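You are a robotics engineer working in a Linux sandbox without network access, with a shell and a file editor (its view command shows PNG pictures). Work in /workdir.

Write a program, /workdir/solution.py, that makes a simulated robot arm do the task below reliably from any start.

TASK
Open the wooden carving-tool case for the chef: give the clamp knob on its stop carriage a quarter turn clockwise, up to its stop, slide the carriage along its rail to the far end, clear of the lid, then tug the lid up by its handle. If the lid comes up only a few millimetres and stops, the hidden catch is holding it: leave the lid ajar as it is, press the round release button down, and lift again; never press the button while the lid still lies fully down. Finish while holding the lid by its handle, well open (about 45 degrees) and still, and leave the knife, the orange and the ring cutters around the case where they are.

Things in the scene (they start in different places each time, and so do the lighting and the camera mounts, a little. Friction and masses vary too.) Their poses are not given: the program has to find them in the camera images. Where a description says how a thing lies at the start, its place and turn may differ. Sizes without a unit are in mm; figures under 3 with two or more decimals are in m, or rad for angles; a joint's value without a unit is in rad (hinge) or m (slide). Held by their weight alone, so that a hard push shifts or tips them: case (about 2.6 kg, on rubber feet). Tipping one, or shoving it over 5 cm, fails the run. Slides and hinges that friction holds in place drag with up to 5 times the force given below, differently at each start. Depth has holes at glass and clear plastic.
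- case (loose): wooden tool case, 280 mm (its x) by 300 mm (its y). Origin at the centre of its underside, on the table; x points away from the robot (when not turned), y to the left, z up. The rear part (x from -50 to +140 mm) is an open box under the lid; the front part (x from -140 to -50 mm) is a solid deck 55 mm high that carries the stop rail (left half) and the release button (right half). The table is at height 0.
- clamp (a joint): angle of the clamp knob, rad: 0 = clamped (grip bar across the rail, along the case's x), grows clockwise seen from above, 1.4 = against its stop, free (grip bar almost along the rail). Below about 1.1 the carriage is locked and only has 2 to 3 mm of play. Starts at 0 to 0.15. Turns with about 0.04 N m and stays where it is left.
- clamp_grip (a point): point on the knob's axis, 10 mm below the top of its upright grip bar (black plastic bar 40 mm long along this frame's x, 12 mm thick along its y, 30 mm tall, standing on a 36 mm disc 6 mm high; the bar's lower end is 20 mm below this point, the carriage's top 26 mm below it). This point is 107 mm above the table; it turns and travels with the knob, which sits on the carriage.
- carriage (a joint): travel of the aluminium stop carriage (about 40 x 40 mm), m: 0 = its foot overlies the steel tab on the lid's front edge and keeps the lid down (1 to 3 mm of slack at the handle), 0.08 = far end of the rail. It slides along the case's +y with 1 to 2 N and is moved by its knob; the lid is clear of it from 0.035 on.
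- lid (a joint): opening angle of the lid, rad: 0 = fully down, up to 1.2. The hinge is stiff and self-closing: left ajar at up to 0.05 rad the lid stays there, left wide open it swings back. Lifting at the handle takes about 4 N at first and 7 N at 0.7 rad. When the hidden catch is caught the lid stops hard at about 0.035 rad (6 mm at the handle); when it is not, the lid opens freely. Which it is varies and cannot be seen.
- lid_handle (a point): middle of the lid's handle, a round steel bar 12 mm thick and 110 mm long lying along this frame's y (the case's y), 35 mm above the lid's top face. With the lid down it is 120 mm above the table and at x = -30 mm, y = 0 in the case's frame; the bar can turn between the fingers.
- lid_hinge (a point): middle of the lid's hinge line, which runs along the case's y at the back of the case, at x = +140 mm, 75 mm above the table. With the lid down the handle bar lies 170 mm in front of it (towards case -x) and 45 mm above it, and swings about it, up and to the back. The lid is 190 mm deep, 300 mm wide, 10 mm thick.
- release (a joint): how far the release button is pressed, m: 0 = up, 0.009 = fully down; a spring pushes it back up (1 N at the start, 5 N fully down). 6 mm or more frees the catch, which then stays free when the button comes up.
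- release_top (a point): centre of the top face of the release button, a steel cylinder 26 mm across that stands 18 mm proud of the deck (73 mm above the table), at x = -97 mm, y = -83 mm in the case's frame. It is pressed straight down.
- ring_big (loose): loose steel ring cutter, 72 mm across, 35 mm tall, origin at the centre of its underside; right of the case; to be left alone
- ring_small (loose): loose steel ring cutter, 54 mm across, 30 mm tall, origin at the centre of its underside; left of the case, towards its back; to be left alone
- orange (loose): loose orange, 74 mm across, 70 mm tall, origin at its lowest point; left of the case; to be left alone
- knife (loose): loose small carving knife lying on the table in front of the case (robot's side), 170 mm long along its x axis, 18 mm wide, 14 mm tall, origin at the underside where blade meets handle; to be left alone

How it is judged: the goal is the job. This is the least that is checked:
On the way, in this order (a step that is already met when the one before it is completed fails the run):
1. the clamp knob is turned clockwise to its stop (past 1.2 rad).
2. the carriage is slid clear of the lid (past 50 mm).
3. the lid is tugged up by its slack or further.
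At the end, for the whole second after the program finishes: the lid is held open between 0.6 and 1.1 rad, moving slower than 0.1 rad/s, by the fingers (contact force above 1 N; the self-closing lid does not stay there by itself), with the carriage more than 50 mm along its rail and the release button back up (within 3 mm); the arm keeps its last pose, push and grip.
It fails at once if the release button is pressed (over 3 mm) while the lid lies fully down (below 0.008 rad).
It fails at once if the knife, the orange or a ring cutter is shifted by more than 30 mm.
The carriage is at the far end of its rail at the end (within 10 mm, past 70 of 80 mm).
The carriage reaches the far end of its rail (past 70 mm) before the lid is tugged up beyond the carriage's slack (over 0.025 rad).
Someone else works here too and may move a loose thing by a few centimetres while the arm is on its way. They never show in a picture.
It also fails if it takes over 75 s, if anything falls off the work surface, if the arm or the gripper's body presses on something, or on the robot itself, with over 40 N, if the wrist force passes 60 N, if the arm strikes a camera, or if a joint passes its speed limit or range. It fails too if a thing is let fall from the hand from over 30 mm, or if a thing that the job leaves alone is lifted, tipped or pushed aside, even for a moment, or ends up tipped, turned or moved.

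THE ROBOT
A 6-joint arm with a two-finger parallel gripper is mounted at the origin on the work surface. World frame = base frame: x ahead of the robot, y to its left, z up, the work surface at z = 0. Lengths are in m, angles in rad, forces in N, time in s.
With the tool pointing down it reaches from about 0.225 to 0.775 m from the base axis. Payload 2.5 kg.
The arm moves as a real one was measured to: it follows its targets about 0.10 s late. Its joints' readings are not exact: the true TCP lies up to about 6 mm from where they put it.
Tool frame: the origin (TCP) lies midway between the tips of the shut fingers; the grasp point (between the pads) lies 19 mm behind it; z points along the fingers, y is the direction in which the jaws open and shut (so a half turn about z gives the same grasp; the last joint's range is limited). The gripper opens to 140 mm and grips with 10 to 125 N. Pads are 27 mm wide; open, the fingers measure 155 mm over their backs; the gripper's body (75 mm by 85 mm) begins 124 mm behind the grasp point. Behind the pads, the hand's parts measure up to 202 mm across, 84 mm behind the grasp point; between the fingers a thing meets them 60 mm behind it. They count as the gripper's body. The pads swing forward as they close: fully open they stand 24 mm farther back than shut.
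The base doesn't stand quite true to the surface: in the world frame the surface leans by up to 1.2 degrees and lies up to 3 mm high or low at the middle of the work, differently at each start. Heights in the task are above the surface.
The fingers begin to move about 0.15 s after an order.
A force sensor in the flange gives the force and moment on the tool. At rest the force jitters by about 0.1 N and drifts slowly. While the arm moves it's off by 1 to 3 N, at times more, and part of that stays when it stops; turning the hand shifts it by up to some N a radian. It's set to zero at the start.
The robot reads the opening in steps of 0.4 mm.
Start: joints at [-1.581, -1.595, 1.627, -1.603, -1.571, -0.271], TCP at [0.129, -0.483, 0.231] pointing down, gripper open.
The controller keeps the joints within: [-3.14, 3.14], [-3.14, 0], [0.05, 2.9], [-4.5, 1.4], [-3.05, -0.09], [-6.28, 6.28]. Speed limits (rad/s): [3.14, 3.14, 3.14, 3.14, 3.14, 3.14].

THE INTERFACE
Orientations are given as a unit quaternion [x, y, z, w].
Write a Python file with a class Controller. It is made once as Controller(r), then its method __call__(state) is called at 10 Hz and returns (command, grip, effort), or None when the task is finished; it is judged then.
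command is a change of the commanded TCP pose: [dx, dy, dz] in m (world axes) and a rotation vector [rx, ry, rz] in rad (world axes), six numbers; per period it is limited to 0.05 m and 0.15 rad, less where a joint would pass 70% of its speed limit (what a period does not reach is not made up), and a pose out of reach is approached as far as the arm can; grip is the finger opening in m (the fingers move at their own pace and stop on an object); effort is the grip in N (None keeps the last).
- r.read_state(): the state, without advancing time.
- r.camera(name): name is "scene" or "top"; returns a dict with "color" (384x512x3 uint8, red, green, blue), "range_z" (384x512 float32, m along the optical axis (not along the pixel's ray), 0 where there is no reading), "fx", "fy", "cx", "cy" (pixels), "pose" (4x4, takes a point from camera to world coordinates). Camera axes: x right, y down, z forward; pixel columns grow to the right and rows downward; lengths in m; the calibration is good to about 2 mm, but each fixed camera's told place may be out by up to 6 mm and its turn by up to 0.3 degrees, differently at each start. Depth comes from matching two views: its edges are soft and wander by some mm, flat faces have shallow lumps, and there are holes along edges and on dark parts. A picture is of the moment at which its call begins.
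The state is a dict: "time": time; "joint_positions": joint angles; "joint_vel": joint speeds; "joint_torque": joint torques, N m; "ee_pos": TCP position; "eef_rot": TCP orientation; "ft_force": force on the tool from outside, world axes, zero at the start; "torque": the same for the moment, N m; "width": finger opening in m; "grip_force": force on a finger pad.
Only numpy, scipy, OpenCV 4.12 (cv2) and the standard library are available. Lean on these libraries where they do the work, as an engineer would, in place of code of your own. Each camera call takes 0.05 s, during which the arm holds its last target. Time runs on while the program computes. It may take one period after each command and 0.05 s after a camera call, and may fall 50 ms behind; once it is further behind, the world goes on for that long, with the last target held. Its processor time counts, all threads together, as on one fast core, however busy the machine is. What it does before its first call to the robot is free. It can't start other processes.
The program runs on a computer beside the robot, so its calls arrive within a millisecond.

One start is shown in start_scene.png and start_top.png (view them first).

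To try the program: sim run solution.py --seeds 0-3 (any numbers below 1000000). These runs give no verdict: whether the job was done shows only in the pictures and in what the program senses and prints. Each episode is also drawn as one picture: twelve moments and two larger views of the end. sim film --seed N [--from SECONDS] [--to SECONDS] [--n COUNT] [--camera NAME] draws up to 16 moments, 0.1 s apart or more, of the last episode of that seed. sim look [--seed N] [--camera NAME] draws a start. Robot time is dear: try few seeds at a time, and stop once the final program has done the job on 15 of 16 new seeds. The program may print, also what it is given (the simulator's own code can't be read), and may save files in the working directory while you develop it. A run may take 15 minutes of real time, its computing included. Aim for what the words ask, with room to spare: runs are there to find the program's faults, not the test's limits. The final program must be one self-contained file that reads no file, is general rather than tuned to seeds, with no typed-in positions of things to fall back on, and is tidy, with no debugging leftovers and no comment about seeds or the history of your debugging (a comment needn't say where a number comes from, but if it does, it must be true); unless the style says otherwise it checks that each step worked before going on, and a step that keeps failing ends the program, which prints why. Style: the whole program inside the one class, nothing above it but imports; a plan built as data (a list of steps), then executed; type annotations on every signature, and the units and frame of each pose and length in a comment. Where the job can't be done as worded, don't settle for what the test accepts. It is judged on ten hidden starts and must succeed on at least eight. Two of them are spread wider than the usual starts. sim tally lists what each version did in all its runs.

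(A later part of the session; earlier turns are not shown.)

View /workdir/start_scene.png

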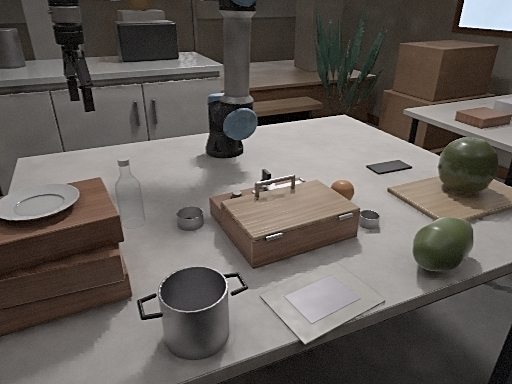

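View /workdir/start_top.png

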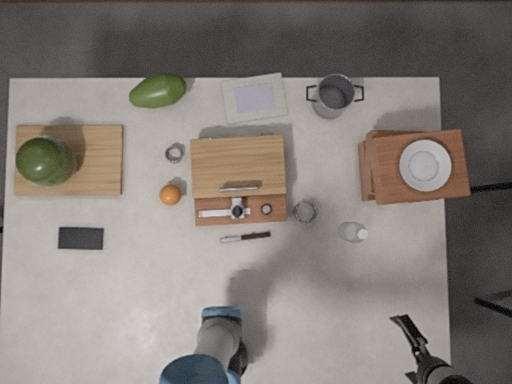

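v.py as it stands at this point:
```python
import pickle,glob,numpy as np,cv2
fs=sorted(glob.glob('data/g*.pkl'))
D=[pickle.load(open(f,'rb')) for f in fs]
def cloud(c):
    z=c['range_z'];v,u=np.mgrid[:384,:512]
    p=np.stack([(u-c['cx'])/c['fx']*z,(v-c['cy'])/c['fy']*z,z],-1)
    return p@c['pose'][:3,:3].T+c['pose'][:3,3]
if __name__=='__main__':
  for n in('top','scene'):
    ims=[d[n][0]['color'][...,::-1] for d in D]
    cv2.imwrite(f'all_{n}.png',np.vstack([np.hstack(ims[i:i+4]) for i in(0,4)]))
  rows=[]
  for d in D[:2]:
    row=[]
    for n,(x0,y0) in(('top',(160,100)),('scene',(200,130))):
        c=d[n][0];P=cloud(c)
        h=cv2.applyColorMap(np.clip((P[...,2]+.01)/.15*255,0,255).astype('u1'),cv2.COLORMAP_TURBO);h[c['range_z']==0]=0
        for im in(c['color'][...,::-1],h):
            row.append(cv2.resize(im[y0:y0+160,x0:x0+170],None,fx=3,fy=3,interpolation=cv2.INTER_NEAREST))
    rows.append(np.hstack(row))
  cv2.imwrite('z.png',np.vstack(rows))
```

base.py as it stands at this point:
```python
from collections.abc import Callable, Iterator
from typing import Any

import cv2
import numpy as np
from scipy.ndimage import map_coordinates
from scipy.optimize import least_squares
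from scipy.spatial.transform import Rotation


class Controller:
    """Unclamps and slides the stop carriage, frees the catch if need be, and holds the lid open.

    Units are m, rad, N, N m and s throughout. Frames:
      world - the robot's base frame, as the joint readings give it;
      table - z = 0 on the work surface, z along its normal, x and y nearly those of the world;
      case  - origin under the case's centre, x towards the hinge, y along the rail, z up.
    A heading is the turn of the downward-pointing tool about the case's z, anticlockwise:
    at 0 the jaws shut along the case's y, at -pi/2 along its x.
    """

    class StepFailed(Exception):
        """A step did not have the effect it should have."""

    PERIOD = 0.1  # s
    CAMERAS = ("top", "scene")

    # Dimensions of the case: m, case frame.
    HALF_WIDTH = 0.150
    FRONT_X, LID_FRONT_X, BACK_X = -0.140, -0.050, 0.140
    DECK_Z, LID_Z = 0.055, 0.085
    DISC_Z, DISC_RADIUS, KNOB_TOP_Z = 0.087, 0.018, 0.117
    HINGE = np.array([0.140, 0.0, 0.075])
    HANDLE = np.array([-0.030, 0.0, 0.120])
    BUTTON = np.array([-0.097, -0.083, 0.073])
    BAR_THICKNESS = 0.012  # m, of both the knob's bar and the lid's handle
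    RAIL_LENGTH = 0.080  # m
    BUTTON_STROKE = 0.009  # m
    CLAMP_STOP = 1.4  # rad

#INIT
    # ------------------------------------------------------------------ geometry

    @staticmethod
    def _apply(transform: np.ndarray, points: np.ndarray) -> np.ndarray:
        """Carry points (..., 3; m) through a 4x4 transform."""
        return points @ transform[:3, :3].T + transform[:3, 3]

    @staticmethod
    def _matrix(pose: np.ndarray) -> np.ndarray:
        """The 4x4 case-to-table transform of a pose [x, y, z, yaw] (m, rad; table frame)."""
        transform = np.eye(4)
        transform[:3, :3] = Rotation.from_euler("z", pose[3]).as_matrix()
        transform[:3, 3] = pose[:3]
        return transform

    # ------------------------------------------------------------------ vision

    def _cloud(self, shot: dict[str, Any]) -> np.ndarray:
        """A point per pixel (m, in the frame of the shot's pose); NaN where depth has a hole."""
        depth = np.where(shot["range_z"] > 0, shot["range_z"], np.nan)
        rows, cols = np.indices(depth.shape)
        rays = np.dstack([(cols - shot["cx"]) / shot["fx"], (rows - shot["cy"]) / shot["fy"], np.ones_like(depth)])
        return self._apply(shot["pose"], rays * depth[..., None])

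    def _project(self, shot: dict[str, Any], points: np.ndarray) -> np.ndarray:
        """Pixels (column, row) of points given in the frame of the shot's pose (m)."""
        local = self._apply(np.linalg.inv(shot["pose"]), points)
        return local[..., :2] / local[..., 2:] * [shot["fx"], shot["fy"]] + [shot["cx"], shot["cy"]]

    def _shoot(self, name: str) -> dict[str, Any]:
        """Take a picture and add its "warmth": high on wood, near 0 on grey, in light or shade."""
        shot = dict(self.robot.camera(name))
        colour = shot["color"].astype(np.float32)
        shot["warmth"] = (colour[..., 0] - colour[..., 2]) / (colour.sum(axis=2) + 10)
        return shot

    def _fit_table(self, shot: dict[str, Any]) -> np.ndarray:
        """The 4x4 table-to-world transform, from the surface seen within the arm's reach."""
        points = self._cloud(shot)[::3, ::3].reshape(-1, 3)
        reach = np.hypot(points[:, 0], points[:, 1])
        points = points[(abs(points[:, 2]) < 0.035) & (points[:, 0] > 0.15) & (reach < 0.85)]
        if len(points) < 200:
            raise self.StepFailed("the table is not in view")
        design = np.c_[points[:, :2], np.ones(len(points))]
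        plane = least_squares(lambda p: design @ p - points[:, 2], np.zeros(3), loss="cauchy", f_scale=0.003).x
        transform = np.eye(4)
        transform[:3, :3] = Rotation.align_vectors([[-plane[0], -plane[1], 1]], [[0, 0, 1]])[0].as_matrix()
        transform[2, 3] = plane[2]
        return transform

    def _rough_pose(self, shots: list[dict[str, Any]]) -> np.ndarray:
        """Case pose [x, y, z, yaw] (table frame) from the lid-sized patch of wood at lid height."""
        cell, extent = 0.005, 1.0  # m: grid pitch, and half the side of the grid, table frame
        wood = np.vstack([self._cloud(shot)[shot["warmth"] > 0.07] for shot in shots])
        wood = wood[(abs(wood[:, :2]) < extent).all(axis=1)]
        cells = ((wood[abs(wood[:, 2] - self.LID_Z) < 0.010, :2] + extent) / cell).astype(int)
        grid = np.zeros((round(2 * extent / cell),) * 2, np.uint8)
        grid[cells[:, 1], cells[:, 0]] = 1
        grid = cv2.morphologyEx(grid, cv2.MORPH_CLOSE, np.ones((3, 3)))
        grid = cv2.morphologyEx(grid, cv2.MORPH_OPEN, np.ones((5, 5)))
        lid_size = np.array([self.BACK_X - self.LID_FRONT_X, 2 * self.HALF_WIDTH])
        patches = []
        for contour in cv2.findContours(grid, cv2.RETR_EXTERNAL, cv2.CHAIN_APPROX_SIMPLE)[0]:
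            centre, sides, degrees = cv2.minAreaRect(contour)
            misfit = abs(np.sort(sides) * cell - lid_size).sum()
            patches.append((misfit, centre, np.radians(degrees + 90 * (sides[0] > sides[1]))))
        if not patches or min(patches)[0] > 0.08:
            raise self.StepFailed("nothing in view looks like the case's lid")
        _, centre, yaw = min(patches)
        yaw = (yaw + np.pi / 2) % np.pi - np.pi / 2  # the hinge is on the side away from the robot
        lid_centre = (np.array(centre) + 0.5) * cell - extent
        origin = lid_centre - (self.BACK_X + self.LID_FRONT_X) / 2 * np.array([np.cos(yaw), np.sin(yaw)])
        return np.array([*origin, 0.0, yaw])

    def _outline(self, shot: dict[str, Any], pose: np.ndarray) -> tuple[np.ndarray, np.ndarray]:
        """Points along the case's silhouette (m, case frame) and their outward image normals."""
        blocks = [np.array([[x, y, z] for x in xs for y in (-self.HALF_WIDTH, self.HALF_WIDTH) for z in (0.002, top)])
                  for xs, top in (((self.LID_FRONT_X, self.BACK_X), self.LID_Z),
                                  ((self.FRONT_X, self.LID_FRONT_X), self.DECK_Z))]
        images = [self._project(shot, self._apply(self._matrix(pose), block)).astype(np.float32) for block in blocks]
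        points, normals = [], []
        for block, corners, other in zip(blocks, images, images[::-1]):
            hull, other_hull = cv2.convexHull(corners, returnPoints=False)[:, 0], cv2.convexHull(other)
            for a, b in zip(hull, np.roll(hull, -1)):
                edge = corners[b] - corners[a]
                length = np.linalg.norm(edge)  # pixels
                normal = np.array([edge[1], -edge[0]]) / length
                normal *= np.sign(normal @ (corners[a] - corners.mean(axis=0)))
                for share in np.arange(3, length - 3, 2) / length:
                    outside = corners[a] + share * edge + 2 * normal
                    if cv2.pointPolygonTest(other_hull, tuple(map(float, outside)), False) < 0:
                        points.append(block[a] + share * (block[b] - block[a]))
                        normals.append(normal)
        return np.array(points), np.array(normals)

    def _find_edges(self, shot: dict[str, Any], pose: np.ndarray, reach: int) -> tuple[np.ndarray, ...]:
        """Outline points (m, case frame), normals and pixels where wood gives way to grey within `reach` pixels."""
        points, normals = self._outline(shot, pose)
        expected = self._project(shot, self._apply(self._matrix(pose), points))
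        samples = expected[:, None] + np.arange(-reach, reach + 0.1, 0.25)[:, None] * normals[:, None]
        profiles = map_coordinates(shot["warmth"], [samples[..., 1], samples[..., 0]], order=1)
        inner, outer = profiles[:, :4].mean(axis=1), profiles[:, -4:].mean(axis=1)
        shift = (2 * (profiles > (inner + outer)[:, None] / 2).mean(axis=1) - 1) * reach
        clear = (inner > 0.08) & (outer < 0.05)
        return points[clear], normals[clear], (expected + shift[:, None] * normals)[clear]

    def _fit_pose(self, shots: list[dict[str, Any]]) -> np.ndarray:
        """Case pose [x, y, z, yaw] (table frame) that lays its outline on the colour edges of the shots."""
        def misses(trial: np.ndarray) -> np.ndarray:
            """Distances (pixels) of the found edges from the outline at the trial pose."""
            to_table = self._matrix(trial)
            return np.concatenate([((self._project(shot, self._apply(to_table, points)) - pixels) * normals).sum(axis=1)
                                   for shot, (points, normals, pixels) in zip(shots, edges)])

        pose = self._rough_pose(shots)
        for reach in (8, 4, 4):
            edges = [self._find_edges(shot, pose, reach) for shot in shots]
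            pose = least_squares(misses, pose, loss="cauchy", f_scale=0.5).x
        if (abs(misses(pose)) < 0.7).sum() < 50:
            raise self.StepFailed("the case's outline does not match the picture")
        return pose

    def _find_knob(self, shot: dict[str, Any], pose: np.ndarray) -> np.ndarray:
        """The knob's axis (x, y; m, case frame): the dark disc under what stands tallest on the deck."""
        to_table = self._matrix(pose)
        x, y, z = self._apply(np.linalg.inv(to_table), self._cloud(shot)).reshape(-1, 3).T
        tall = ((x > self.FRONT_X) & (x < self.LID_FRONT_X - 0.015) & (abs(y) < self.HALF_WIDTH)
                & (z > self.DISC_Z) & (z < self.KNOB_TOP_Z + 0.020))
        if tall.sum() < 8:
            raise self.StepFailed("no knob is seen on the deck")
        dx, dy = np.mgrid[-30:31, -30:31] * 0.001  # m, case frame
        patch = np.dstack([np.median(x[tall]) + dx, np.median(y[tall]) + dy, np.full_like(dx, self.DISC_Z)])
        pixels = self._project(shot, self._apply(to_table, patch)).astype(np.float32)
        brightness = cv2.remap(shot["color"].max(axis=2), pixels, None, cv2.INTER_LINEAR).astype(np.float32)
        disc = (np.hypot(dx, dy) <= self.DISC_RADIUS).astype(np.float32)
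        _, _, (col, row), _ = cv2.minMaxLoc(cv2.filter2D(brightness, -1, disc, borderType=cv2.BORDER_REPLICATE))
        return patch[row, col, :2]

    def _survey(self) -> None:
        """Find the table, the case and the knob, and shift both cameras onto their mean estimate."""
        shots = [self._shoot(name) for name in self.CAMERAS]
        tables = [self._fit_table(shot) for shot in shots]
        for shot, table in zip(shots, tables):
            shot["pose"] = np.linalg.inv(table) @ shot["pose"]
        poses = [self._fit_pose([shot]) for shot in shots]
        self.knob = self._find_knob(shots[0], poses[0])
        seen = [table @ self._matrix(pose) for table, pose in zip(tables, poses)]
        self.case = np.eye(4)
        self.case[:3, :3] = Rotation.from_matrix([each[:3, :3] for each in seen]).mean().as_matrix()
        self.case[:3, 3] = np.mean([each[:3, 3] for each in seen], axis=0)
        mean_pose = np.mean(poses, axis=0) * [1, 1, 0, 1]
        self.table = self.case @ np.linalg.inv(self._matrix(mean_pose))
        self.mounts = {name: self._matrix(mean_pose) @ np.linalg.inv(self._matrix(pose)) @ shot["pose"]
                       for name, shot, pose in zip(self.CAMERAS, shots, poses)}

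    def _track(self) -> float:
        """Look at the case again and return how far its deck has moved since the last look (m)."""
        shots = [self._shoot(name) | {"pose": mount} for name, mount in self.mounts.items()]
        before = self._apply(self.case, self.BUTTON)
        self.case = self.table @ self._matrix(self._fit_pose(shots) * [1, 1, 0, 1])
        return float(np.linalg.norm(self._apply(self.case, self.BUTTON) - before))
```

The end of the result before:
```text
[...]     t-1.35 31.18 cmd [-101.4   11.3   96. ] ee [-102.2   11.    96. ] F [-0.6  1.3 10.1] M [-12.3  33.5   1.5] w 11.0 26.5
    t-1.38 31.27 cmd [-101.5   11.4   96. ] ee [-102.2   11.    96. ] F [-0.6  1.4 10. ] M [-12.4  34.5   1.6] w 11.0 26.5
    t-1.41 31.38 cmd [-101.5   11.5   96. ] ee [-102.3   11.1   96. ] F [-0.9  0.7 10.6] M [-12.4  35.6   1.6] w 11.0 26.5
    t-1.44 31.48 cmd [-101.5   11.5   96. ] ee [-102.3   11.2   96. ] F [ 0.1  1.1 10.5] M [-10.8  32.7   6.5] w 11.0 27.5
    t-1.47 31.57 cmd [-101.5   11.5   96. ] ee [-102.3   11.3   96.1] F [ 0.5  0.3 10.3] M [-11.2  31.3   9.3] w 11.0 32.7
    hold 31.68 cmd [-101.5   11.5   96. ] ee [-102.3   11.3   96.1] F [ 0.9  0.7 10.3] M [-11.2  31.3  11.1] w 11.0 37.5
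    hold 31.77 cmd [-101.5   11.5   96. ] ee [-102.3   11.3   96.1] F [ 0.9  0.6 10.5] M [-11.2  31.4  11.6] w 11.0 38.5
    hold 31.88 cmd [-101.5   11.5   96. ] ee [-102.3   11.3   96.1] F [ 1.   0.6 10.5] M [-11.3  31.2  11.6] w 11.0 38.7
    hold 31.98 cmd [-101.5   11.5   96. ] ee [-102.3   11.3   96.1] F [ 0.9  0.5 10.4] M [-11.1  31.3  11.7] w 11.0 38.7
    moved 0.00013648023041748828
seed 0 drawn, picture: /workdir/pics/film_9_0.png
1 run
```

```bash
cd /workdir; cat > t2.py <<'E'
from v import D
import base,numpy as np,time
np.set_printoptions(precision=4,suppress=True,linewidth=200)
class Rb:
    def __init__(s,d):s.d=d;s.i=0
    def camera(s,n):return s.d[n][s.i]
for d in D:
    c=base.Controller();c.robot=Rb(d);c._survey();o=[]
    for n in c.CAMERAS:
      for i in range(3):
        c.robot.i=i;s=c._shoot(n)|{'pose':c.mounts[n]}
        P=c._apply(np.linalg.inv(c.case)@c.table,c._cloud(s))[s['warmth']>.07]
        P=P[(abs(P[:,1])<.135)&(P[:,0]>-.035)&(P[:,0]<.125)&(abs(P[:,2]-.085)<.025)&((P[:,0]>0)|(abs(P[:,1])>.07))]
        o.append(-np.polyfit(P[:,0],P[:,2],1)[0]);o.append(np.median(P[P[:,0]<.03,2]))
    print(np.array(o[::2]),np.array(o[1::2]))
E
python3 t2.py
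```

View /workdir/pics/film_9_0.png

```text
[-0.001  -0.0015 -0.0037 -0.0087 -0.0171 -0.0105] [0.0861 0.0863 0.0863 0.0854 0.0843 0.085 ]
[0.0096 0.0014 0.0054 0.014  0.0062 0.0095] [0.0984 0.0974 0.0978 0.0894 0.088  0.0891]
[ 0.0073  0.007   0.0096 -0.007  -0.0045 -0.0144] [0.0818 0.0813 0.0817 0.0869 0.0866 0.0855]
[0.0082 0.0109 0.0068 0.0295 0.0204 0.01  ] [0.0947 0.0949 0.095  0.0893 0.0886 0.0889]
[0.0054 0.0083 0.011  0.0151 0.0034 0.0046] [0.0765 0.077  0.0774 0.091  0.0901 0.0899]
[-0.0049  0.0001 -0.0018 -0.0157  0.0009 -0.0089] [0.0951 0.0956 0.0952 0.0891 0.0895 0.0897]
[-0.0046 -0.003   0.0043 -0.0049 -0.0107 -0.0107] [0.0871 0.0872 0.087  0.0901 0.0908 0.0903]
[-0.0115 -0.0048 -0.0004 -0.0041 -0.0025  0.0023] [0.0905 0.0907 0.0909 0.0903 0.09   0.091 ]
```

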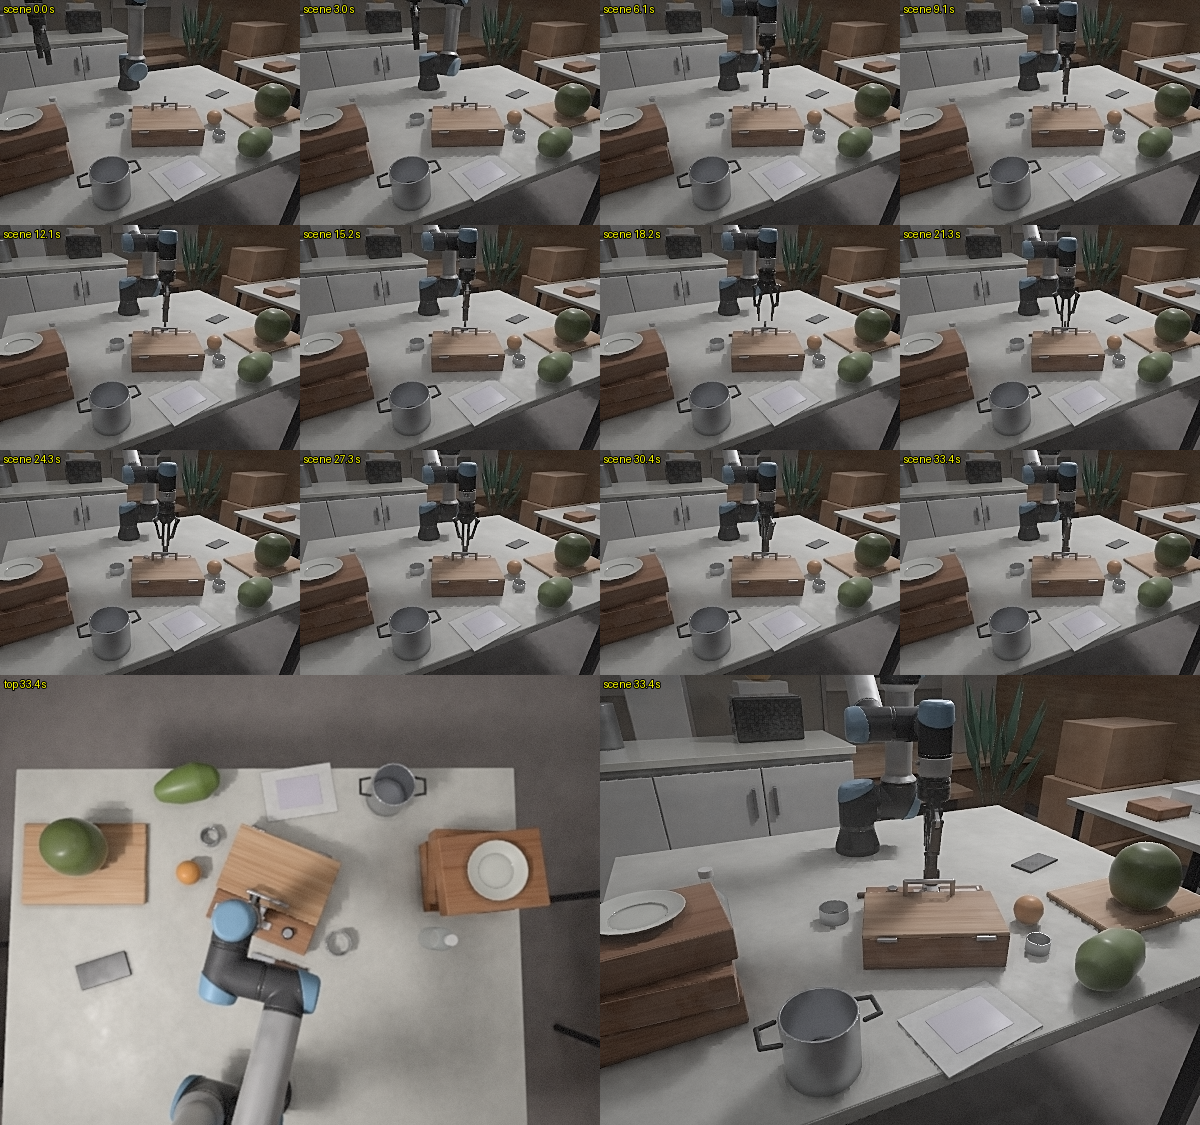

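```bash
cd /workdir; cat > mk.py <<'E'
s=open('base.py').read()
s=s.replace('''    CLAMP_STOP = 1.4  # rad

#INIT
''','''    CLAMP_STOP = 1.4  # rad

    # How the job is done.
    ACROSS = -np.pi / 2  # rad: heading with the jaws along the case's x
    TRAVEL_Z = 0.33  # m, world frame: fingertip height that clears the things on the table
    HOVER_Z = 0.150  # m, case frame: fingertip height that clears knob and handle
    KNOB_GRIP_Z = 0.096  # m, case frame: fingertip height when holding the knob
    HANDLE_BITE = np.array([0.0, 0.0, -0.015])  # m, case frame: from the handle's axis to the fingertips
    TUG_ANGLE, OPEN_ANGLE = 0.07, np.pi / 4  # rad: lid clearly past the catch; lid well open
    LIGHT_GRIP, FIRM_GRIP = 10.0, 40.0  # N
    SENSOR_LEVER = 0.33  # m: flange moment per unit of sideways force at the fingertips
    GIVE = np.array([7e-5, 7e-5, 3e-5])  # m per N and period, case frame: how the hand yields to a load
    ATTEMPTS = 3

    def __init__(self, r: Any) -> None:
        self.robot = r
        self.state: dict[str, Any] = r.read_state()
        self.target = np.array(self.state["ee_pos"], float)  # commanded TCP: m, world frame
        self.attitude = Rotation.from_quat(self.state["eef_rot"])  # commanded tool frame in the world frame
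        self.opening = float(self.state["width"])  # commanded finger opening: m
        self.effort = self.LIGHT_GRIP  # N
        self.zero_force, self.zero_moment = np.zeros(3), np.zeros(3)  # N, N m; world frame

        self.table = np.eye(4)  # table to world, as the cameras see it (m)
        self.case = np.eye(4)  # case to world, as the cameras see it (m)
        self.calibration: dict[str, tuple[np.ndarray, float]] = {}  # camera to table (m), and depth gain
        self.touch_offset = np.zeros(3)  # where the arm feels the case less where it is seen: m, world frame
        self.knob = np.zeros(2)  # the knob's axis with the carriage at its start: m, case frame
        self.shut_reading = 0.0  # what the cameras read on the shut lid: rad

        self.clamp = 0.0  # rad
        self.carriage = 0.0  # m along the rail
        self.lid = 0.0  # rad
        self.lid_drag: float | None = None  # N that lift the free lid
        self.caught = False

        # Each step: its name, its action, when it is needed, and the step to go back to if it fails.
        always, if_caught = (lambda: True), (lambda: self.caught)
        self.plan: list[tuple[str, Callable[[], Iterator[None]], Callable[[], bool], str]] = [
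            ("find the case", self._find_case, always, "find the case"),
            ("travel to the case", self._travel, always, "travel to the case"),
            ("feel the knob's height", self._feel_height, always, "feel the knob's height"),
            ("grip the knob", self._grip_knob, always, "feel the knob's height"),
            ("turn the knob to its stop", self._turn_knob, always, "grip the knob"),
            ("slide the carriage to the far end", self._slide_carriage, always, "grip the knob"),
            ("let go of the knob", self._let_go, always, "let go of the knob"),
            ("grip the handle", self._grip_handle, always, "grip the handle"),
            ("tug the lid", self._tug_lid, always, "grip the handle"),
            ("leave the lid ajar", self._let_go, if_caught, "grip the handle"),
            ("check that the lid is ajar", self._check_ajar, if_caught, "grip the handle"),
            ("press the release button", self._press_button, if_caught, "check that the lid is ajar"),
            ("grip the handle again", self._grip_handle, if_caught, "grip the handle again"),
            ("tug the freed lid", self._tug_freed_lid, if_caught, "check that the lid is ajar"),
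            ("swing the lid open and hold it", self._open_lid, always, "grip the handle"),
        ]
        self.routine = self._execute()

    def __call__(self, state: dict[str, Any]) -> tuple[np.ndarray, float, float] | None:
        """Run the plan for one period; the command is the change of target (m, rad; world frame)."""
        self.state = state
        target, attitude = self.target.copy(), self.attitude
        try:
            next(self.routine)
        except StopIteration:
            return None
        turn = (self.attitude * attitude.inv()).as_rotvec()
        return np.concatenate([self.target - target, turn]), self.opening, self.effort

    def _execute(self) -> Iterator[None]:
        """Work through the plan, yielding once a period; back off and retry when a step fails."""
        names = [step[0] for step in self.plan]
        failures = dict.fromkeys(names, 0)
        index = 0
        while index < len(self.plan):
            name, action, needed, go_back_to = self.plan[index]
            try:
                if needed():
                    yield from action()
                index += 1
            except self.StepFailed as reason:
                failures[name] += 1
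                print(f"Could not {name}: {reason}.")
                yield from self._back_off()
                if failures[name] == self.ATTEMPTS:
                    print(f"Giving up after {self.ATTEMPTS} attempts to {name}.")
                    return
                index = names.index(go_back_to)
        print("The lid is held open.")

''')
s=s.replace('''        return transform

    # ------------------------------------------------------------------ vision
''','''        return transform

    def _to_world(self, point: np.ndarray) -> np.ndarray:
        """The TCP position (m, world frame) that reaches a point of the case (m, case frame)."""
        return self._apply(self.case, point) + self.touch_offset

    def _to_case(self, position: np.ndarray) -> np.ndarray:
        """The point of the case (m, case frame) at a TCP position (m, world frame)."""
        return self._apply(np.linalg.inv(self.case), position - self.touch_offset)

    def _tip(self) -> np.ndarray:
        """Where the TCP is now (m, case frame)."""
        return self._to_case(self.state["ee_pos"])

    def _facing(self, heading: float) -> Rotation:
        """The tool's orientation in the world frame at a heading (rad)."""
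        return Rotation.from_matrix(self.case[:3, :3]) * Rotation.from_euler("xz", [np.pi, heading])

    def _heading(self) -> float:
        """The tool's present heading (rad)."""
        tool_x = self.case[:3, :3].T @ Rotation.from_quat(self.state["eef_rot"]).apply([1, 0, 0])
        return float(np.arctan2(tool_x[1], tool_x[0]))

    def _jaw_axis(self) -> np.ndarray:
        """The unit vector along which the jaws shut (case frame)."""
        return np.array([-np.sin(self._heading()), np.cos(self._heading()), 0.0])

    def _knob_at(self, height: float) -> np.ndarray:
        """The point of the knob's axis (m, case frame) at a height above the table (m)."""
        return np.array([self.knob[0], self.knob[1] + self.carriage, height])

    def _handle_at(self, angle: float) -> np.ndarray:
        """The middle of the handle (m, case frame) at a lid angle (rad)."""
        return self.HINGE + Rotation.from_euler("y", angle).apply(self.HANDLE - self.HINGE)

    # ------------------------------------------------------------------ vision
''')
s=s[:s.index('    def _survey(')]
s+='''    def _survey(self) -> None:
        """Find the table, the case and the knob, and calibrate both cameras to their mean estimate."""
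        shots = [self._shoot(name) for name in self.CAMERAS]
        tables = [self._fit_table(shot) for shot in shots]
        for shot, table in zip(shots, tables):
            shot["pose"] = np.linalg.inv(table) @ shot["pose"]
        poses = [self._fit_pose([shot]) for shot in shots]
        self.knob = self._find_knob(shots[0], poses[0])
        seen = np.array([table @ self._matrix(pose) for table, pose in zip(tables, poses)])
        self.case[:3, :3] = Rotation.from_matrix(seen[:, :3, :3]).mean().as_matrix()
        self.case[:3, 3] = seen[:, :3, 3].mean(axis=0)
        self.case[2, 3] /= 2  # the surface lies near z = 0, which is as good a guess as the cameras'
        on_table = self._matrix(np.mean(poses, axis=0) * [1, 1, 0, 1])
        self.table = self.case @ np.linalg.inv(on_table)
        for name, shot, pose in zip(self.CAMERAS, shots, poses):
            mount = on_table @ np.linalg.inv(self._matrix(pose)) @ shot["pose"]
            self.calibration[name] = (mount, mount[2, 3] / shot["pose"][2, 3])

    def _calibrated_shots(self) -> list[dict[str, Any]]:
        """A picture from each camera, posed in the table frame (m)."""
        shots = []
        for name, (mount, depth_gain) in self.calibration.items():
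            shot = self._shoot(name)
            shots.append(shot | {"pose": mount, "range_z": shot["range_z"] * depth_gain})
        return shots

    def _case_has_moved(self) -> bool:
        """Look at the case again, adopt its pose, and tell whether it differs from the last one."""
        marks = np.array([self.BUTTON, self.HINGE])  # m, case frame
        before = self._apply(self.case, marks)
        self.case = self.table @ self._matrix(self._fit_pose(self._calibrated_shots()) * [1, 1, 0, 1])
        return bool(np.linalg.norm(self._apply(self.case, marks) - before, axis=1).max() > 0.003)

    def _see_lid_angle(self) -> float:
        """The lid's angle (rad), from the depth of its front half, relative to the shut lid."""
        angles = []
        for shot in self._calibrated_shots():
            wood = self._cloud(shot)[shot["warmth"] > 0.07]
            x, y, z = (self._apply(np.linalg.inv(self.case) @ self.table, wood) - self.HINGE).T
            radius, bearing = np.hypot(x, z), np.arctan2(z, -x)  # m and rad about the hinge
            on_lid = (abs(y) < self.HALF_WIDTH - 0.02) & (radius > 0.10) & (radius < 0.17) & (bearing > -0.05)
            if on_lid.sum() > 100:
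                angles.append(np.median(bearing[on_lid] - np.arcsin((self.LID_Z - self.HINGE[2]) / radius[on_lid])))
        if not angles:
            raise self.StepFailed("the lid is not in view")
        return float(np.mean(angles)) - self.shut_reading

    # ------------------------------------------------------------------ touch and motion

    def _tare(self) -> None:
        """Take the present reading of the force sensor as zero."""
        self.zero_force, self.zero_moment = np.array(self.state["ft_force"]), np.array(self.state["torque"])

    def _moment(self) -> np.ndarray:
        """The moment on the tool since the last tare (N m, case frame)."""
        return self.case[:3, :3].T @ (self.state["torque"] - self.zero_moment)

    def _load(self) -> np.ndarray:
        """The force on the fingertips since the last tare (N, case frame).

        Its sideways part comes from the moment, which turning the hand disturbs far less.
        """
        moment = self._moment()
        upward = self.case[:3, 2] @ (self.state["ft_force"] - self.zero_force)
        return np.array([-moment[1] / self.SENSOR_LEVER, moment[0] / self.SENSOR_LEVER, upward])

    def _nudge(self, shift: np.ndarray) -> None:
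        """Shift the target (m, case frame)."""
        self.target = self.target + self.case[:3, :3] @ shift

    def _give_way(self, axes: np.ndarray) -> None:
        """Yield to the load for one period along the given orthonormal rows (case frame)."""
        self._nudge(axes.T @ axes @ (self.GIVE * (axes.T @ axes @ self._load())))

    def _check_hold(self, thing: str) -> None:
        """Fail unless the fingers are clamped on a bar."""
        if abs(self.state["width"] - self.BAR_THICKNESS) > 0.005 or self.state["grip_force"] < self.LIGHT_GRIP:
            raise self.StepFailed(f"the fingers do not hold the {thing} (opening {self.state['width']:.3f} m)")

    @staticmethod
    def _wait(periods: int) -> Iterator[None]:
        """Hold the target."""
        for _ in range(periods):
            yield

    def _move(self, goal: np.ndarray, attitude: Rotation, speed: float = 0.2,
              max_load: float = np.inf) -> Iterator[None]:
        """Move smoothly to a pose (m, world frame) at a peak speed (m/s), failing at a load (N)."""
        start, start_attitude = self.target, self.attitude
        turn = (attitude * start_attitude.inv()).as_rotvec()
        duration = np.pi / 2 * max(np.linalg.norm(goal - start) / speed, np.linalg.norm(turn) / 1.1)
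        phases = np.linspace(0, np.pi, int(duration / self.PERIOD) + 3)[1:]
        for share in [*(1 - np.cos(phases)) / 2, 1.0, 1.0]:
            self.target = start + share * (goal - start)
            self.attitude = Rotation.from_rotvec(share * turn) * start_attitude
            yield
            if np.linalg.norm(self._load()) > max_load:
                raise self.StepFailed("the fingers met something on the way")

    def _hover(self, point: np.ndarray, heading: float) -> Iterator[None]:
        """Bring the TCP to a point (m, case frame) at a heading (rad), following the case if it is moved."""
        for _ in range(self.ATTEMPTS):
            yield from self._move(self._to_world(point), self._facing(heading))
            if np.linalg.norm(self.state["ee_pos"] - self.target) > 0.005:
                self.target = np.array(self.state["ee_pos"])
                self.attitude = Rotation.from_quat(self.state["eef_rot"])
                raise self.StepFailed("the arm does not reach its target")
            if not self._case_has_moved():
                yield
                self._tare()
                return
        raise self.StepFailed("the case keeps moving")

    def _push_down(self, lowest: float, force: float) -> Iterator[None]:
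        """Creep down until the fingertips bear a force (N); fail at the lowest height (m, case frame)."""
        self._tare()
        while self._load()[2] < force:
            if self._tip()[2] < lowest:
                raise self.StepFailed("the fingertips found nothing to press on")
            self._nudge(np.array([0, 0, -0.0006]))
            yield
        yield from self._wait(2)

    def _pinch(self, point: np.ndarray, thing: str) -> Iterator[None]:
        """Lower the open fingers to a point (m, case frame) and shut them, centring on the bar between them."""
        yield from self._move(self._to_world(point), self.attitude, speed=0.04, max_load=8.0)
        self._tare()
        axis = self._jaw_axis()
        while self.state["grip_force"] < 0.6 * self.LIGHT_GRIP or self.state["width"] > self.BAR_THICKNESS + 0.006:
            if self.opening <= 0:
                break
            sideways, spare = self._load() @ axis, self.state["width"] - self.BAR_THICKNESS  # N, m
            if abs(sideways) > 1.5 and spare > 0.004:
                self._nudge(np.sign(sideways) * min(spare / 2 - 0.001, 0.004) * axis)
                yield from self._wait(2)
            self.opening = max(self.opening - 0.002, 0.0)
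            yield
        self.opening, self.effort = 0.0, self.FIRM_GRIP
        for _ in range(6):
            yield
            self._give_way(axis[None])
        self._check_hold(thing)

    def _swing(self, angle: float) -> None:
        """Advance the target along the handle's arc to a lid angle (rad), yielding along the radius."""
        radius = self._handle_at(angle) - self.HINGE
        self._nudge(self._handle_at(angle) - self._handle_at(self.lid))
        self._give_way(radius[None] / np.linalg.norm(radius))
        self.lid = angle

    def _let_go(self) -> Iterator[None]:
        """Open the fingers a little and draw them straight up to the hover height."""
        self.opening, self.effort = max(0.036, self.state["width"]), self.LIGHT_GRIP
        yield from self._wait(5)
        if self.state["width"] < self.opening - 0.008:
            raise self.StepFailed("the fingers do not open")
        yield from self._rise()

    def _rise(self) -> Iterator[None]:
        """Go straight up to the hover height, unless above it already."""
        climb = max(self.HOVER_Z - self._tip()[2], 0.0)  # m, case frame
        yield from self._move(self.target + climb * self.case[:3, 2], self.attitude, speed=0.12)

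    def _back_off(self) -> Iterator[None]:
        """After a failure: set a raised lid down ajar, open the fingers and get clear."""
        while self.lid > 0.04:
            self._swing(max(self.lid - 0.02, 0.04))
            yield
        self.opening, self.effort = max(0.036, self.state["width"]), self.LIGHT_GRIP
        yield from self._wait(5)
        yield from self._rise()

    # ------------------------------------------------------------------ steps

    def _find_case(self) -> Iterator[None]:
        """Locate the case while the arm is out of the way."""
        self._survey()
        self.shut_reading = self._see_lid_angle()
        yield

    def _travel(self) -> Iterator[None]:
        """Rise, then cross high above the table to over the knob."""
        self.opening = 0.0
        yield from self._move(np.array([*self.target[:2], self.TRAVEL_Z]), self.attitude, speed=0.3)
        over_knob = self._to_world(self._knob_at(self.HOVER_Z))
        yield from self._move(np.array([*over_knob[:2], self.TRAVEL_Z]), self._facing(self.ACROSS), speed=0.35)

    def _feel_height(self) -> Iterator[None]:
        """Touch the knob's top with shut fingers, lying across its bar, to correct the case's height."""
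        self.opening = 0.0
        yield from self._hover(self._knob_at(self.HOVER_Z), self.ACROSS)
        yield from self._move(self._to_world(self._knob_at(self.KNOB_TOP_Z + 0.014)), self.attitude, 0.04, 8.0)
        yield from self._push_down(self.KNOB_TOP_Z - 0.018, 3.0)
        error = self._tip()[2] - self.KNOB_TOP_Z  # m, case frame
        yield from self._move(self.target + 0.014 * self.case[:3, 2], self.attitude)
        if self._case_has_moved():
            raise self.StepFailed("the case was moved meanwhile")
        self.touch_offset += error * self.case[:3, 2]

    def _grip_knob(self) -> Iterator[None]:
        """Take the knob by its bar."""
        self.opening = 0.052
        yield from self._hover(self._knob_at(self.KNOB_TOP_Z + 0.020), -self.clamp)
        yield from self._pinch(self._knob_at(self.KNOB_GRIP_Z), "knob")
        self._learn_from_knob()

    def _learn_from_knob(self) -> None:
        """Correct the case's place along the jaws' axis, on which the held knob is centred."""
        axis = self._jaw_axis()
        error = (self._tip() - self._knob_at(self.KNOB_GRIP_Z)) @ axis  # m, case frame
        self.touch_offset += self.case[:3, :3] @ (error * axis)

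    def _turn_knob(self) -> Iterator[None]:
        """Turn clockwise, yielding to the knob's true axis, until the stop pushes back."""
        turn = -self._heading()  # rad, commanded
        while self._moment()[2] < 0.5:
            if turn > self.CLAMP_STOP + 0.2:
                raise self.StepFailed("the knob met no stop")
            if np.linalg.norm(self._load()) > 20:
                raise self.StepFailed("the knob pulls the hand aside")
            turn += 0.045 if turn < self.CLAMP_STOP - 0.06 else 0.015
            self.attitude = self._facing(-turn)
            self._give_way(np.eye(3))
            yield
            self.clamp = min(-self._heading(), self.CLAMP_STOP)
        if self.clamp < self.CLAMP_STOP - 0.1:
            raise self.StepFailed(f"the knob stuck at {self.clamp:.2f} rad")
        for _ in range(5):
            if self._moment()[2] > 0.3:
                turn -= 0.008
                self.attitude = self._facing(-turn)
            self._give_way(np.eye(3))
            yield
        self._check_hold("knob")
        self._learn_from_knob()

    def _slide_carriage(self) -> Iterator[None]:
        """Push the carriage along the rail, slowly at last, until the rail's end pushes back."""
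        start = self._tip()[1] - self.carriage  # m, case frame
        drags = []  # N, while the carriage runs freely
        while True:
            self.carriage = self._tip()[1] - start
            resistance = -self._load()[1]
            near_end = self.carriage > self.RAIL_LENGTH - 0.012
            if not near_end:
                drags.append(resistance)
            if resistance > (np.median(drags) + 4 if near_end and drags else 16):
                break
            if self.carriage > self.RAIL_LENGTH + 0.012:
                raise self.StepFailed("the carriage met no end stop")
            self._nudge(np.array([0, 0.0006 if near_end else min(0.0005 * len(drags), 0.0025), 0]))
            self._give_way(np.eye(3)[[0, 2]])
            yield
        self._check_hold("knob")
        if self.carriage < self.RAIL_LENGTH - 0.007:
            raise self.StepFailed(f"the carriage stuck after {self.carriage:.3f} m")
        self._nudge(np.array([0, -0.001, 0]))

    def _grip_handle(self) -> Iterator[None]:
        """Take the lid's handle at its middle."""
        self.opening = 0.036
        grip = self._handle_at(self.lid) + self.HANDLE_BITE
        yield from self._hover(np.array([grip[0], grip[1], self.HOVER_Z]), self.ACROSS)
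        yield from self._pinch(grip, "handle")

    def _tug_lid(self) -> Iterator[None]:
        """Lift the lid slowly until it is past the catch or the pull rises above the hinge's drag."""
        lever = self.HINGE[0] - self.HANDLE[0]  # m, case frame: rise of the handle per rad
        shut_height = self._tip()[2] - lever * self.lid  # m, case frame
        pulls = []  # N, within the catch's slack
        self.caught = False
        while self.lid < self.TUG_ANGLE and not self.caught:
            self._swing(self.lid + 0.0025)
            yield
            angle, pull = (self._tip()[2] - shut_height) / lever, -self._load()[2]
            if 0.008 < angle < 0.024:
                pulls.append(pull)
            elif pulls:
                self.lid_drag = float(np.median(pulls))
            self.caught = pull > (24 if self.lid_drag is None else self.lid_drag + 5)
        self._check_hold("handle")
        if self.caught:
            self._nudge(np.array([0, 0, self._tip()[2] - self._to_case(self.target)[2]]))
            self.lid = angle
            yield from self._wait(2)
            if not 0.024 < angle < 0.055:
                raise self.StepFailed(f"the lid stopped at {angle:.3f} rad, which is not where the catch holds it")

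    def _check_ajar(self) -> Iterator[None]:
        """From over the button, see that the lid has stayed up, as it must before the button is pressed."""
        self.opening = 0.0
        yield from self._hover(np.array([*self.BUTTON[:2], self.HOVER_Z]), self.ACROSS)
        angle = np.mean([self._see_lid_angle() for _ in range(2)])
        if angle < 0.018:
            self.lid = max(float(angle), 0.0)
            raise self.StepFailed("it has sunk shut")

    def _press_button(self) -> Iterator[None]:
        """Press the button to the bottom of its stroke with shut fingers, and come up again."""
        bottom = self.BUTTON[2] - self.BUTTON_STROKE  # m, case frame
        yield from self._move(self._to_world(self.BUTTON + [0, 0, 0.004]), self.attitude, 0.08, 8.0)
        yield from self._push_down(bottom - 0.005, 8.0)
        if self._tip()[2] > bottom + 0.003:
            raise self.StepFailed(f"it went down only {self.BUTTON[2] - self._tip()[2]:.4f} m")
        yield from self._rise()

    def _tug_freed_lid(self) -> Iterator[None]:
        """Tug once more; now the lid must come free."""
        yield from self._tug_lid()
        if self.caught:
            raise self.StepFailed("the catch still holds")

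    def _open_lid(self) -> Iterator[None]:
        """Follow the handle's arc with the hand upright, then hold still and see that the lid is open."""
        start = self.lid
        for phase in np.linspace(0, np.pi, 40)[1:]:
            self._swing(start + (self.OPEN_ANGLE - start) * (1 - np.cos(phase)) / 2)
            yield
            self._check_hold("handle")
            if np.linalg.norm(self._load()) > 35:
                raise self.StepFailed("the lid resists too hard")
        yield from self._wait(8)
        self._check_hold("handle")
        angle = self._see_lid_angle()
        if abs(angle - self.OPEN_ANGLE) > 0.15:
            raise self.StepFailed(f"the lid is seen at {angle:.2f} rad")
'''
open('solution.py','w').write(s)
E
python3 mk.py
cat > dev_tail.py <<'E'


_C=Controller
class Controller(_C):
    def __init__(self,r):
        super().__init__(r);self.rows=[];self.cur=''
        np.set_printoptions(precision=1,suppress=True,linewidth=200)
        self.tag=str(round(float(r.read_state()['joint_torque'][0]),4))
        def wrap(n,a):
            def g():
                self.cur=n;k=len(self.rows);yield from a()
                L=np.array([r_[3] for r_ in self.rows[k:]] or [[0,0,0]])
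                print(f"{self.state['time']:.1f} {n[:22]:22} tip",self._tip()*1e3,'off',self.touch_offset*1e3,'pk',abs(L).max(0),f"cl {self.clamp:.2f} ca {self.carriage*1e3:.1f} lid {self.lid:.3f} w {self.state['width']*1e3:.1f} drag {self.lid_drag} {self.caught}")
            return g
        self.plan=[(n,wrap(n,a),c,b) for n,a,c,b in self.plan]
    def _see_lid_angle(self):
        a=super()._see_lid_angle();print('   lid seen %.4f'%a);return a
    def _case_has_moved(self):
        b=self.case.copy();m=super()._case_has_moved()
        d=(self.case[:3,3]-b[:3,3])*1e3
        if np.linalg.norm(d)>1:print('   case moved',self.state['time'],d,m)
        return m
    def __call__(self,s):
        o=super().__call__(s)
        self.rows.append((round(s['time'],2),self.cur[:12],self._tip()*1e3,self._load(),self._to_case(self.target)*1e3,self._moment()[2],self._heading(),s['width']*1e3,s['grip_force']))
        if o is None:
            print('log',self.tag,'case',self.case[:3,3]*1e3,np.degrees(np.arctan2(self.case[1,0],self.case[0,0])),self.knob*1e3)
            open(f'/workdir/logs/{self.tag}.txt','w').write('\n'.join('%s %s tip %s F %s cmd %s Mz %.2f h %.3f w %.1f g %.1f'%r for r in self.rows))
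        return o
E
mkdir -p logs; cat solution.py dev_tail.py > dev.py; sim run dev.py --seeds 0-2
```

```text
seed 0: ran (43.48 s, 0.08 s of it while the program computed)
  peaks (forces smoothed over 0.04 s; joint_speed as a share of its limit): {'wrist_N': 12.62, 'joint_speed': 0.38}
  printed:
       lid seen -0.0012
    0.4 find the case          tip [-246.5 -587.4  233.1] off [0. 0. 0.] pk [0. 0. 0.] cl 0.00 ca 0.0 lid 0.000 w 139.9 drag None False
    4.4 travel to the case     tip [-102.    12.5  325. ] off [0. 0. 0.] pk [0.6 0.2 2.6] cl 0.00 ca 0.0 lid 0.000 w 0.0 drag None False
    11.4 feel the knob's height tip [-100.6   10.5  130.2] off [-0.   0.1 -5.1] pk [ 3.6  0.7 12.7] cl 0.00 ca 0.0 lid 0.000 w 0.0 drag None False
    18.9 grip the knob          tip [-100.8   10.2   96.2] off [ 0.2  0.7 -5. ] pk [2.4 2.6 4.1] cl 0.00 ca 0.0 lid 0.000 w 9.8 drag None False
    22.9 turn the knob to its s tip [-100.4    8.4   96.3] off [-2.3  1.2 -5. ] pk [2.3 1.7 4.2] cl 1.40 ca 0.0 lid 0.000 w 9.8 drag None False
    27.5 slide the carriage to  tip [-100.5   88.5   95.9] off [-2.3  1.2 -5. ] pk [0.5 4.9 1. ] cl 1.40 ca 80.0 lid 0.000 w 9.8 drag None False
    29.1 let go of the knob     tip [-100.4   88.9  150. ] off [-2.3  1.2 -5. ] pk [1.1 8.2 1.6] cl 1.40 ca 80.0 lid 0.000 w 35.9 drag None False
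    34.6 grip the handle        tip [-30.3   0.  105.1] off [-2.3  1.2 -5. ] pk [3.3 0.7 3.8] cl 1.40 ca 80.0 lid 0.000 w 9.4 drag None False
    37.4 tug the lid            tip [-27.3  -0.  115.5] off [-2.3  1.2 -5. ] pk [2.3 0.3 6.9] cl 1.40 ca 80.0 lid 0.070 w 9.4 drag 5.091131907179478 False
       lid seen 0.7571
    42.1 swing the lid open and tip [ 47.9   0.3 213.8] off [-2.3  1.2 -5. ] pk [10.4  1.5  7.1] cl 1.40 ca 80.0 lid 0.785 w 9.4 drag 5.091131907179478 False
    The lid is held open.
    log -0.1363 case [575.4 -25.6   4.1] -21.809247856355544 [-100.7   10.2]
seed 1: stopped at 75.00 s: out of time (75.0 s, 0.07 s of it while the program computed)
  peaks (forces smoothed over 0.04 s; joint_speed as a share of its limit): {'wrist_N': 15.83, 'joint_speed': 0.32}
  printed:
       lid seen 0.0178
    0.4 find the case          tip [-619.1 -430.3  231.9] off [0. 0. 0.] pk [0. 0. 0.] cl 0.00 ca 0.0 lid 0.000 w 139.9 drag None False
    4.7 travel to the case     tip [-102.3   10.2  333.5] off [0. 0. 0.] pk [0.1 0.1 2.3] cl 0.00 ca 0.0 lid 0.000 w 0.0 drag None False
    11.0 feel the knob's height tip [-100.1    8.7  130.3] off [-0.   0.  -0.3] pk [ 3.5  1.1 11.1] cl 0.00 ca 0.0 lid 0.000 w 0.0 drag None False
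    18.8 grip the knob          tip [-100.1    8.8   96.2] off [ 1.  -3.6 -0.3] pk [1.4 3.5 3.1] cl 0.00 ca 0.0 lid 0.000 w 10.2 drag None False
    22.8 turn the knob to its s tip [-100.     7.9   96.3] off [ 0.4 -3.9 -0.3] pk [1.4 0.8 3.3] cl 1.40 ca 0.0 lid 0.000 w 10.2 drag None False
    27.6 slide the carriage to  tip [-100.2   88.5   95.9] off [ 0.4 -3.9 -0.3] pk [0.4 9.8 1.6] cl 1.40 ca 80.6 lid 0.000 w 10.2 drag None False
    29.2 let go of the knob     tip [-100.2   89.6  150. ] off [ 0.4 -3.9 -0.3] pk [ 0.4 12.7  1.2] cl 1.40 ca 80.6 lid 0.000 w 35.9 drag None False
    34.7 grip the handle        tip [-29.8  -0.  105.2] off [ 0.4 -3.9 -0.3] pk [1.8 0.3 2.1] cl 1.40 ca 80.6 lid 0.000 w 9.4 drag None False
    36.7 tug the lid            tip [-28.    0.  110.7] off [ 0.4 -3.9 -0.3] pk [ 3.5  1.2 11.7] cl 1.40 ca 80.6 lid 0.035 w 9.4 drag 5.111766755271868 True
    38.1 leave the lid ajar     tip [-27.1  -0.  150. ] off [ 0.4 -3.9 -0.3] pk [6.5 0.1 1.4] cl 1.40 ca 80.6 lid 0.035 w 35.9 drag 5.111766755271868 True
       lid seen 0.0387
       lid seen 0.0334
    39.5 check that the lid is  tip [-97.3 -82.6 150. ] off [ 0.4 -3.9 -0.3] pk [0.2 0.2 0.8] cl 1.40 ca 80.6 lid 0.035 w 0.0 drag 5.111766755271868 True
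    45.4 press the release butt tip [-97.  -83.  149.2] off [ 0.4 -3.9 -0.3] pk [ 6.2  3.  13.9] cl 1.40 ca 80.6 lid 0.035 w 0.0 drag 5.111766755271868 True
    50.7 grip the handle again  tip [-28.5  -0.  110.9] off [ 0.4 -3.9 -0.3] pk [1.3 0.4 1.7] cl 1.40 ca 80.6 lid 0.035 w 9.4 drag 5.111766755271868 True
    52.2 tug the freed lid      tip [-26.9   0.1 116.1] off [ 0.4 -3.9 -0.3] pk [1.9 0.8 6. ] cl 1.40 ca 80.6 lid 0.072 w 9.4 drag 5.111766755271868 False
       lid seen 1.7768
    Could not swing the lid open and hold it: the lid is seen at 1.78 rad.
    66.6 grip the handle        tip [-29.4  -0.  111.5] off [ 0.4 -3.9 -0.3] pk [9.  0.9 3.9] cl 1.40 ca 80.6 lid 0.040 w 9.1 drag 5.111766755271868 False
    67.8 tug the lid            tip [-28.1   0.1 115.7] off [ 0.4 -3.9 -0.3] pk [2.1 0.8 6. ] cl 1.40 ca 80.6 lid 0.070 w 9.1 drag 5.111766755271868 False
       lid seen 1.7704
    Could not swing the lid open and hold it: the lid is seen at 1.77 rad.
seed 2: ran (42.98 s, 0.07 s of it while the program computed)
  peaks (forces smoothed over 0.04 s; joint_speed as a share of its limit): {'wrist_N': 11.34, 'joint_speed': 0.35}
  printed:
       lid seen 0.0044
    0.4 find the case          tip [-360.5 -551.5  244.5] off [0. 0. 0.] pk [0. 0. 0.] cl 0.00 ca 0.0 lid 0.000 w 139.9 drag None False
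    4.4 travel to the case     tip [-99.8  11.7 331.6] off [0. 0. 0.] pk [0.1 0.2 2.1] cl 0.00 ca 0.0 lid 0.000 w 0.0 drag None False
    10.9 feel the knob's height tip [-100.5    8.3  130.3] off [ 0.   0.  -1.5] pk [ 3.3  0.1 10.6] cl 0.00 ca 0.0 lid 0.000 w 0.0 drag None False
    18.5 grip the knob          tip [-100.7    8.2   96.2] off [ 0.1  0.6 -1.5] pk [3.3 3.  4.7] cl 0.00 ca 0.0 lid 0.000 w 10.2 drag None False
    22.4 turn the knob to its s tip [-100.1    6.2   96.2] off [-2.8  0.6 -1.5] pk [3.3 1.8 4.4] cl 1.40 ca 0.0 lid 0.000 w 10.2 drag None False
    27.0 slide the carriage to  tip [-100.7   86.3   95.8] off [-2.8  0.6 -1.5] pk [0.4 4.9 1. ] cl 1.40 ca 80.1 lid 0.000 w 10.2 drag None False
    28.6 let go of the knob     tip [-100.7   86.7  150. ] off [-2.8  0.6 -1.5] pk [0.5 7.9 1.3] cl 1.40 ca 80.1 lid 0.000 w 35.9 drag None False
    34.1 grip the handle        tip [-29.8   0.  105.2] off [-2.8  0.6 -1.5] pk [1.8 0.3 2. ] cl 1.40 ca 80.1 lid 0.000 w 9.4 drag None False
    36.9 tug the lid            tip [-26.7   0.1 115.6] off [-2.8  0.6 -1.5] pk [2.2 0.2 6.7] cl 1.40 ca 80.1 lid 0.070 w 9.4 drag 4.788379870439806 False
       lid seen 0.7556
    41.6 swing the lid open and tip [ 49.    0.6 213.3] off [-2.8  0.6 -1.5] pk [9.7 3.4 6.9] cl 1.40 ca 80.1 lid 0.785 w 9.4 drag 4.788379870439806 False
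    The lid is held open.
    log -0.2678 case [590.7  -7.1  -1.4] -11.184250313252102 [-100.5    8.2]
seed 0 drawn, picture: /workdir/pics/film_12_0.png
seed 1 drawn, picture: /workdir/pics/film_12_1.png
seed 2 drawn, picture: /workdir/pics/film_12_2.png
3 run
```

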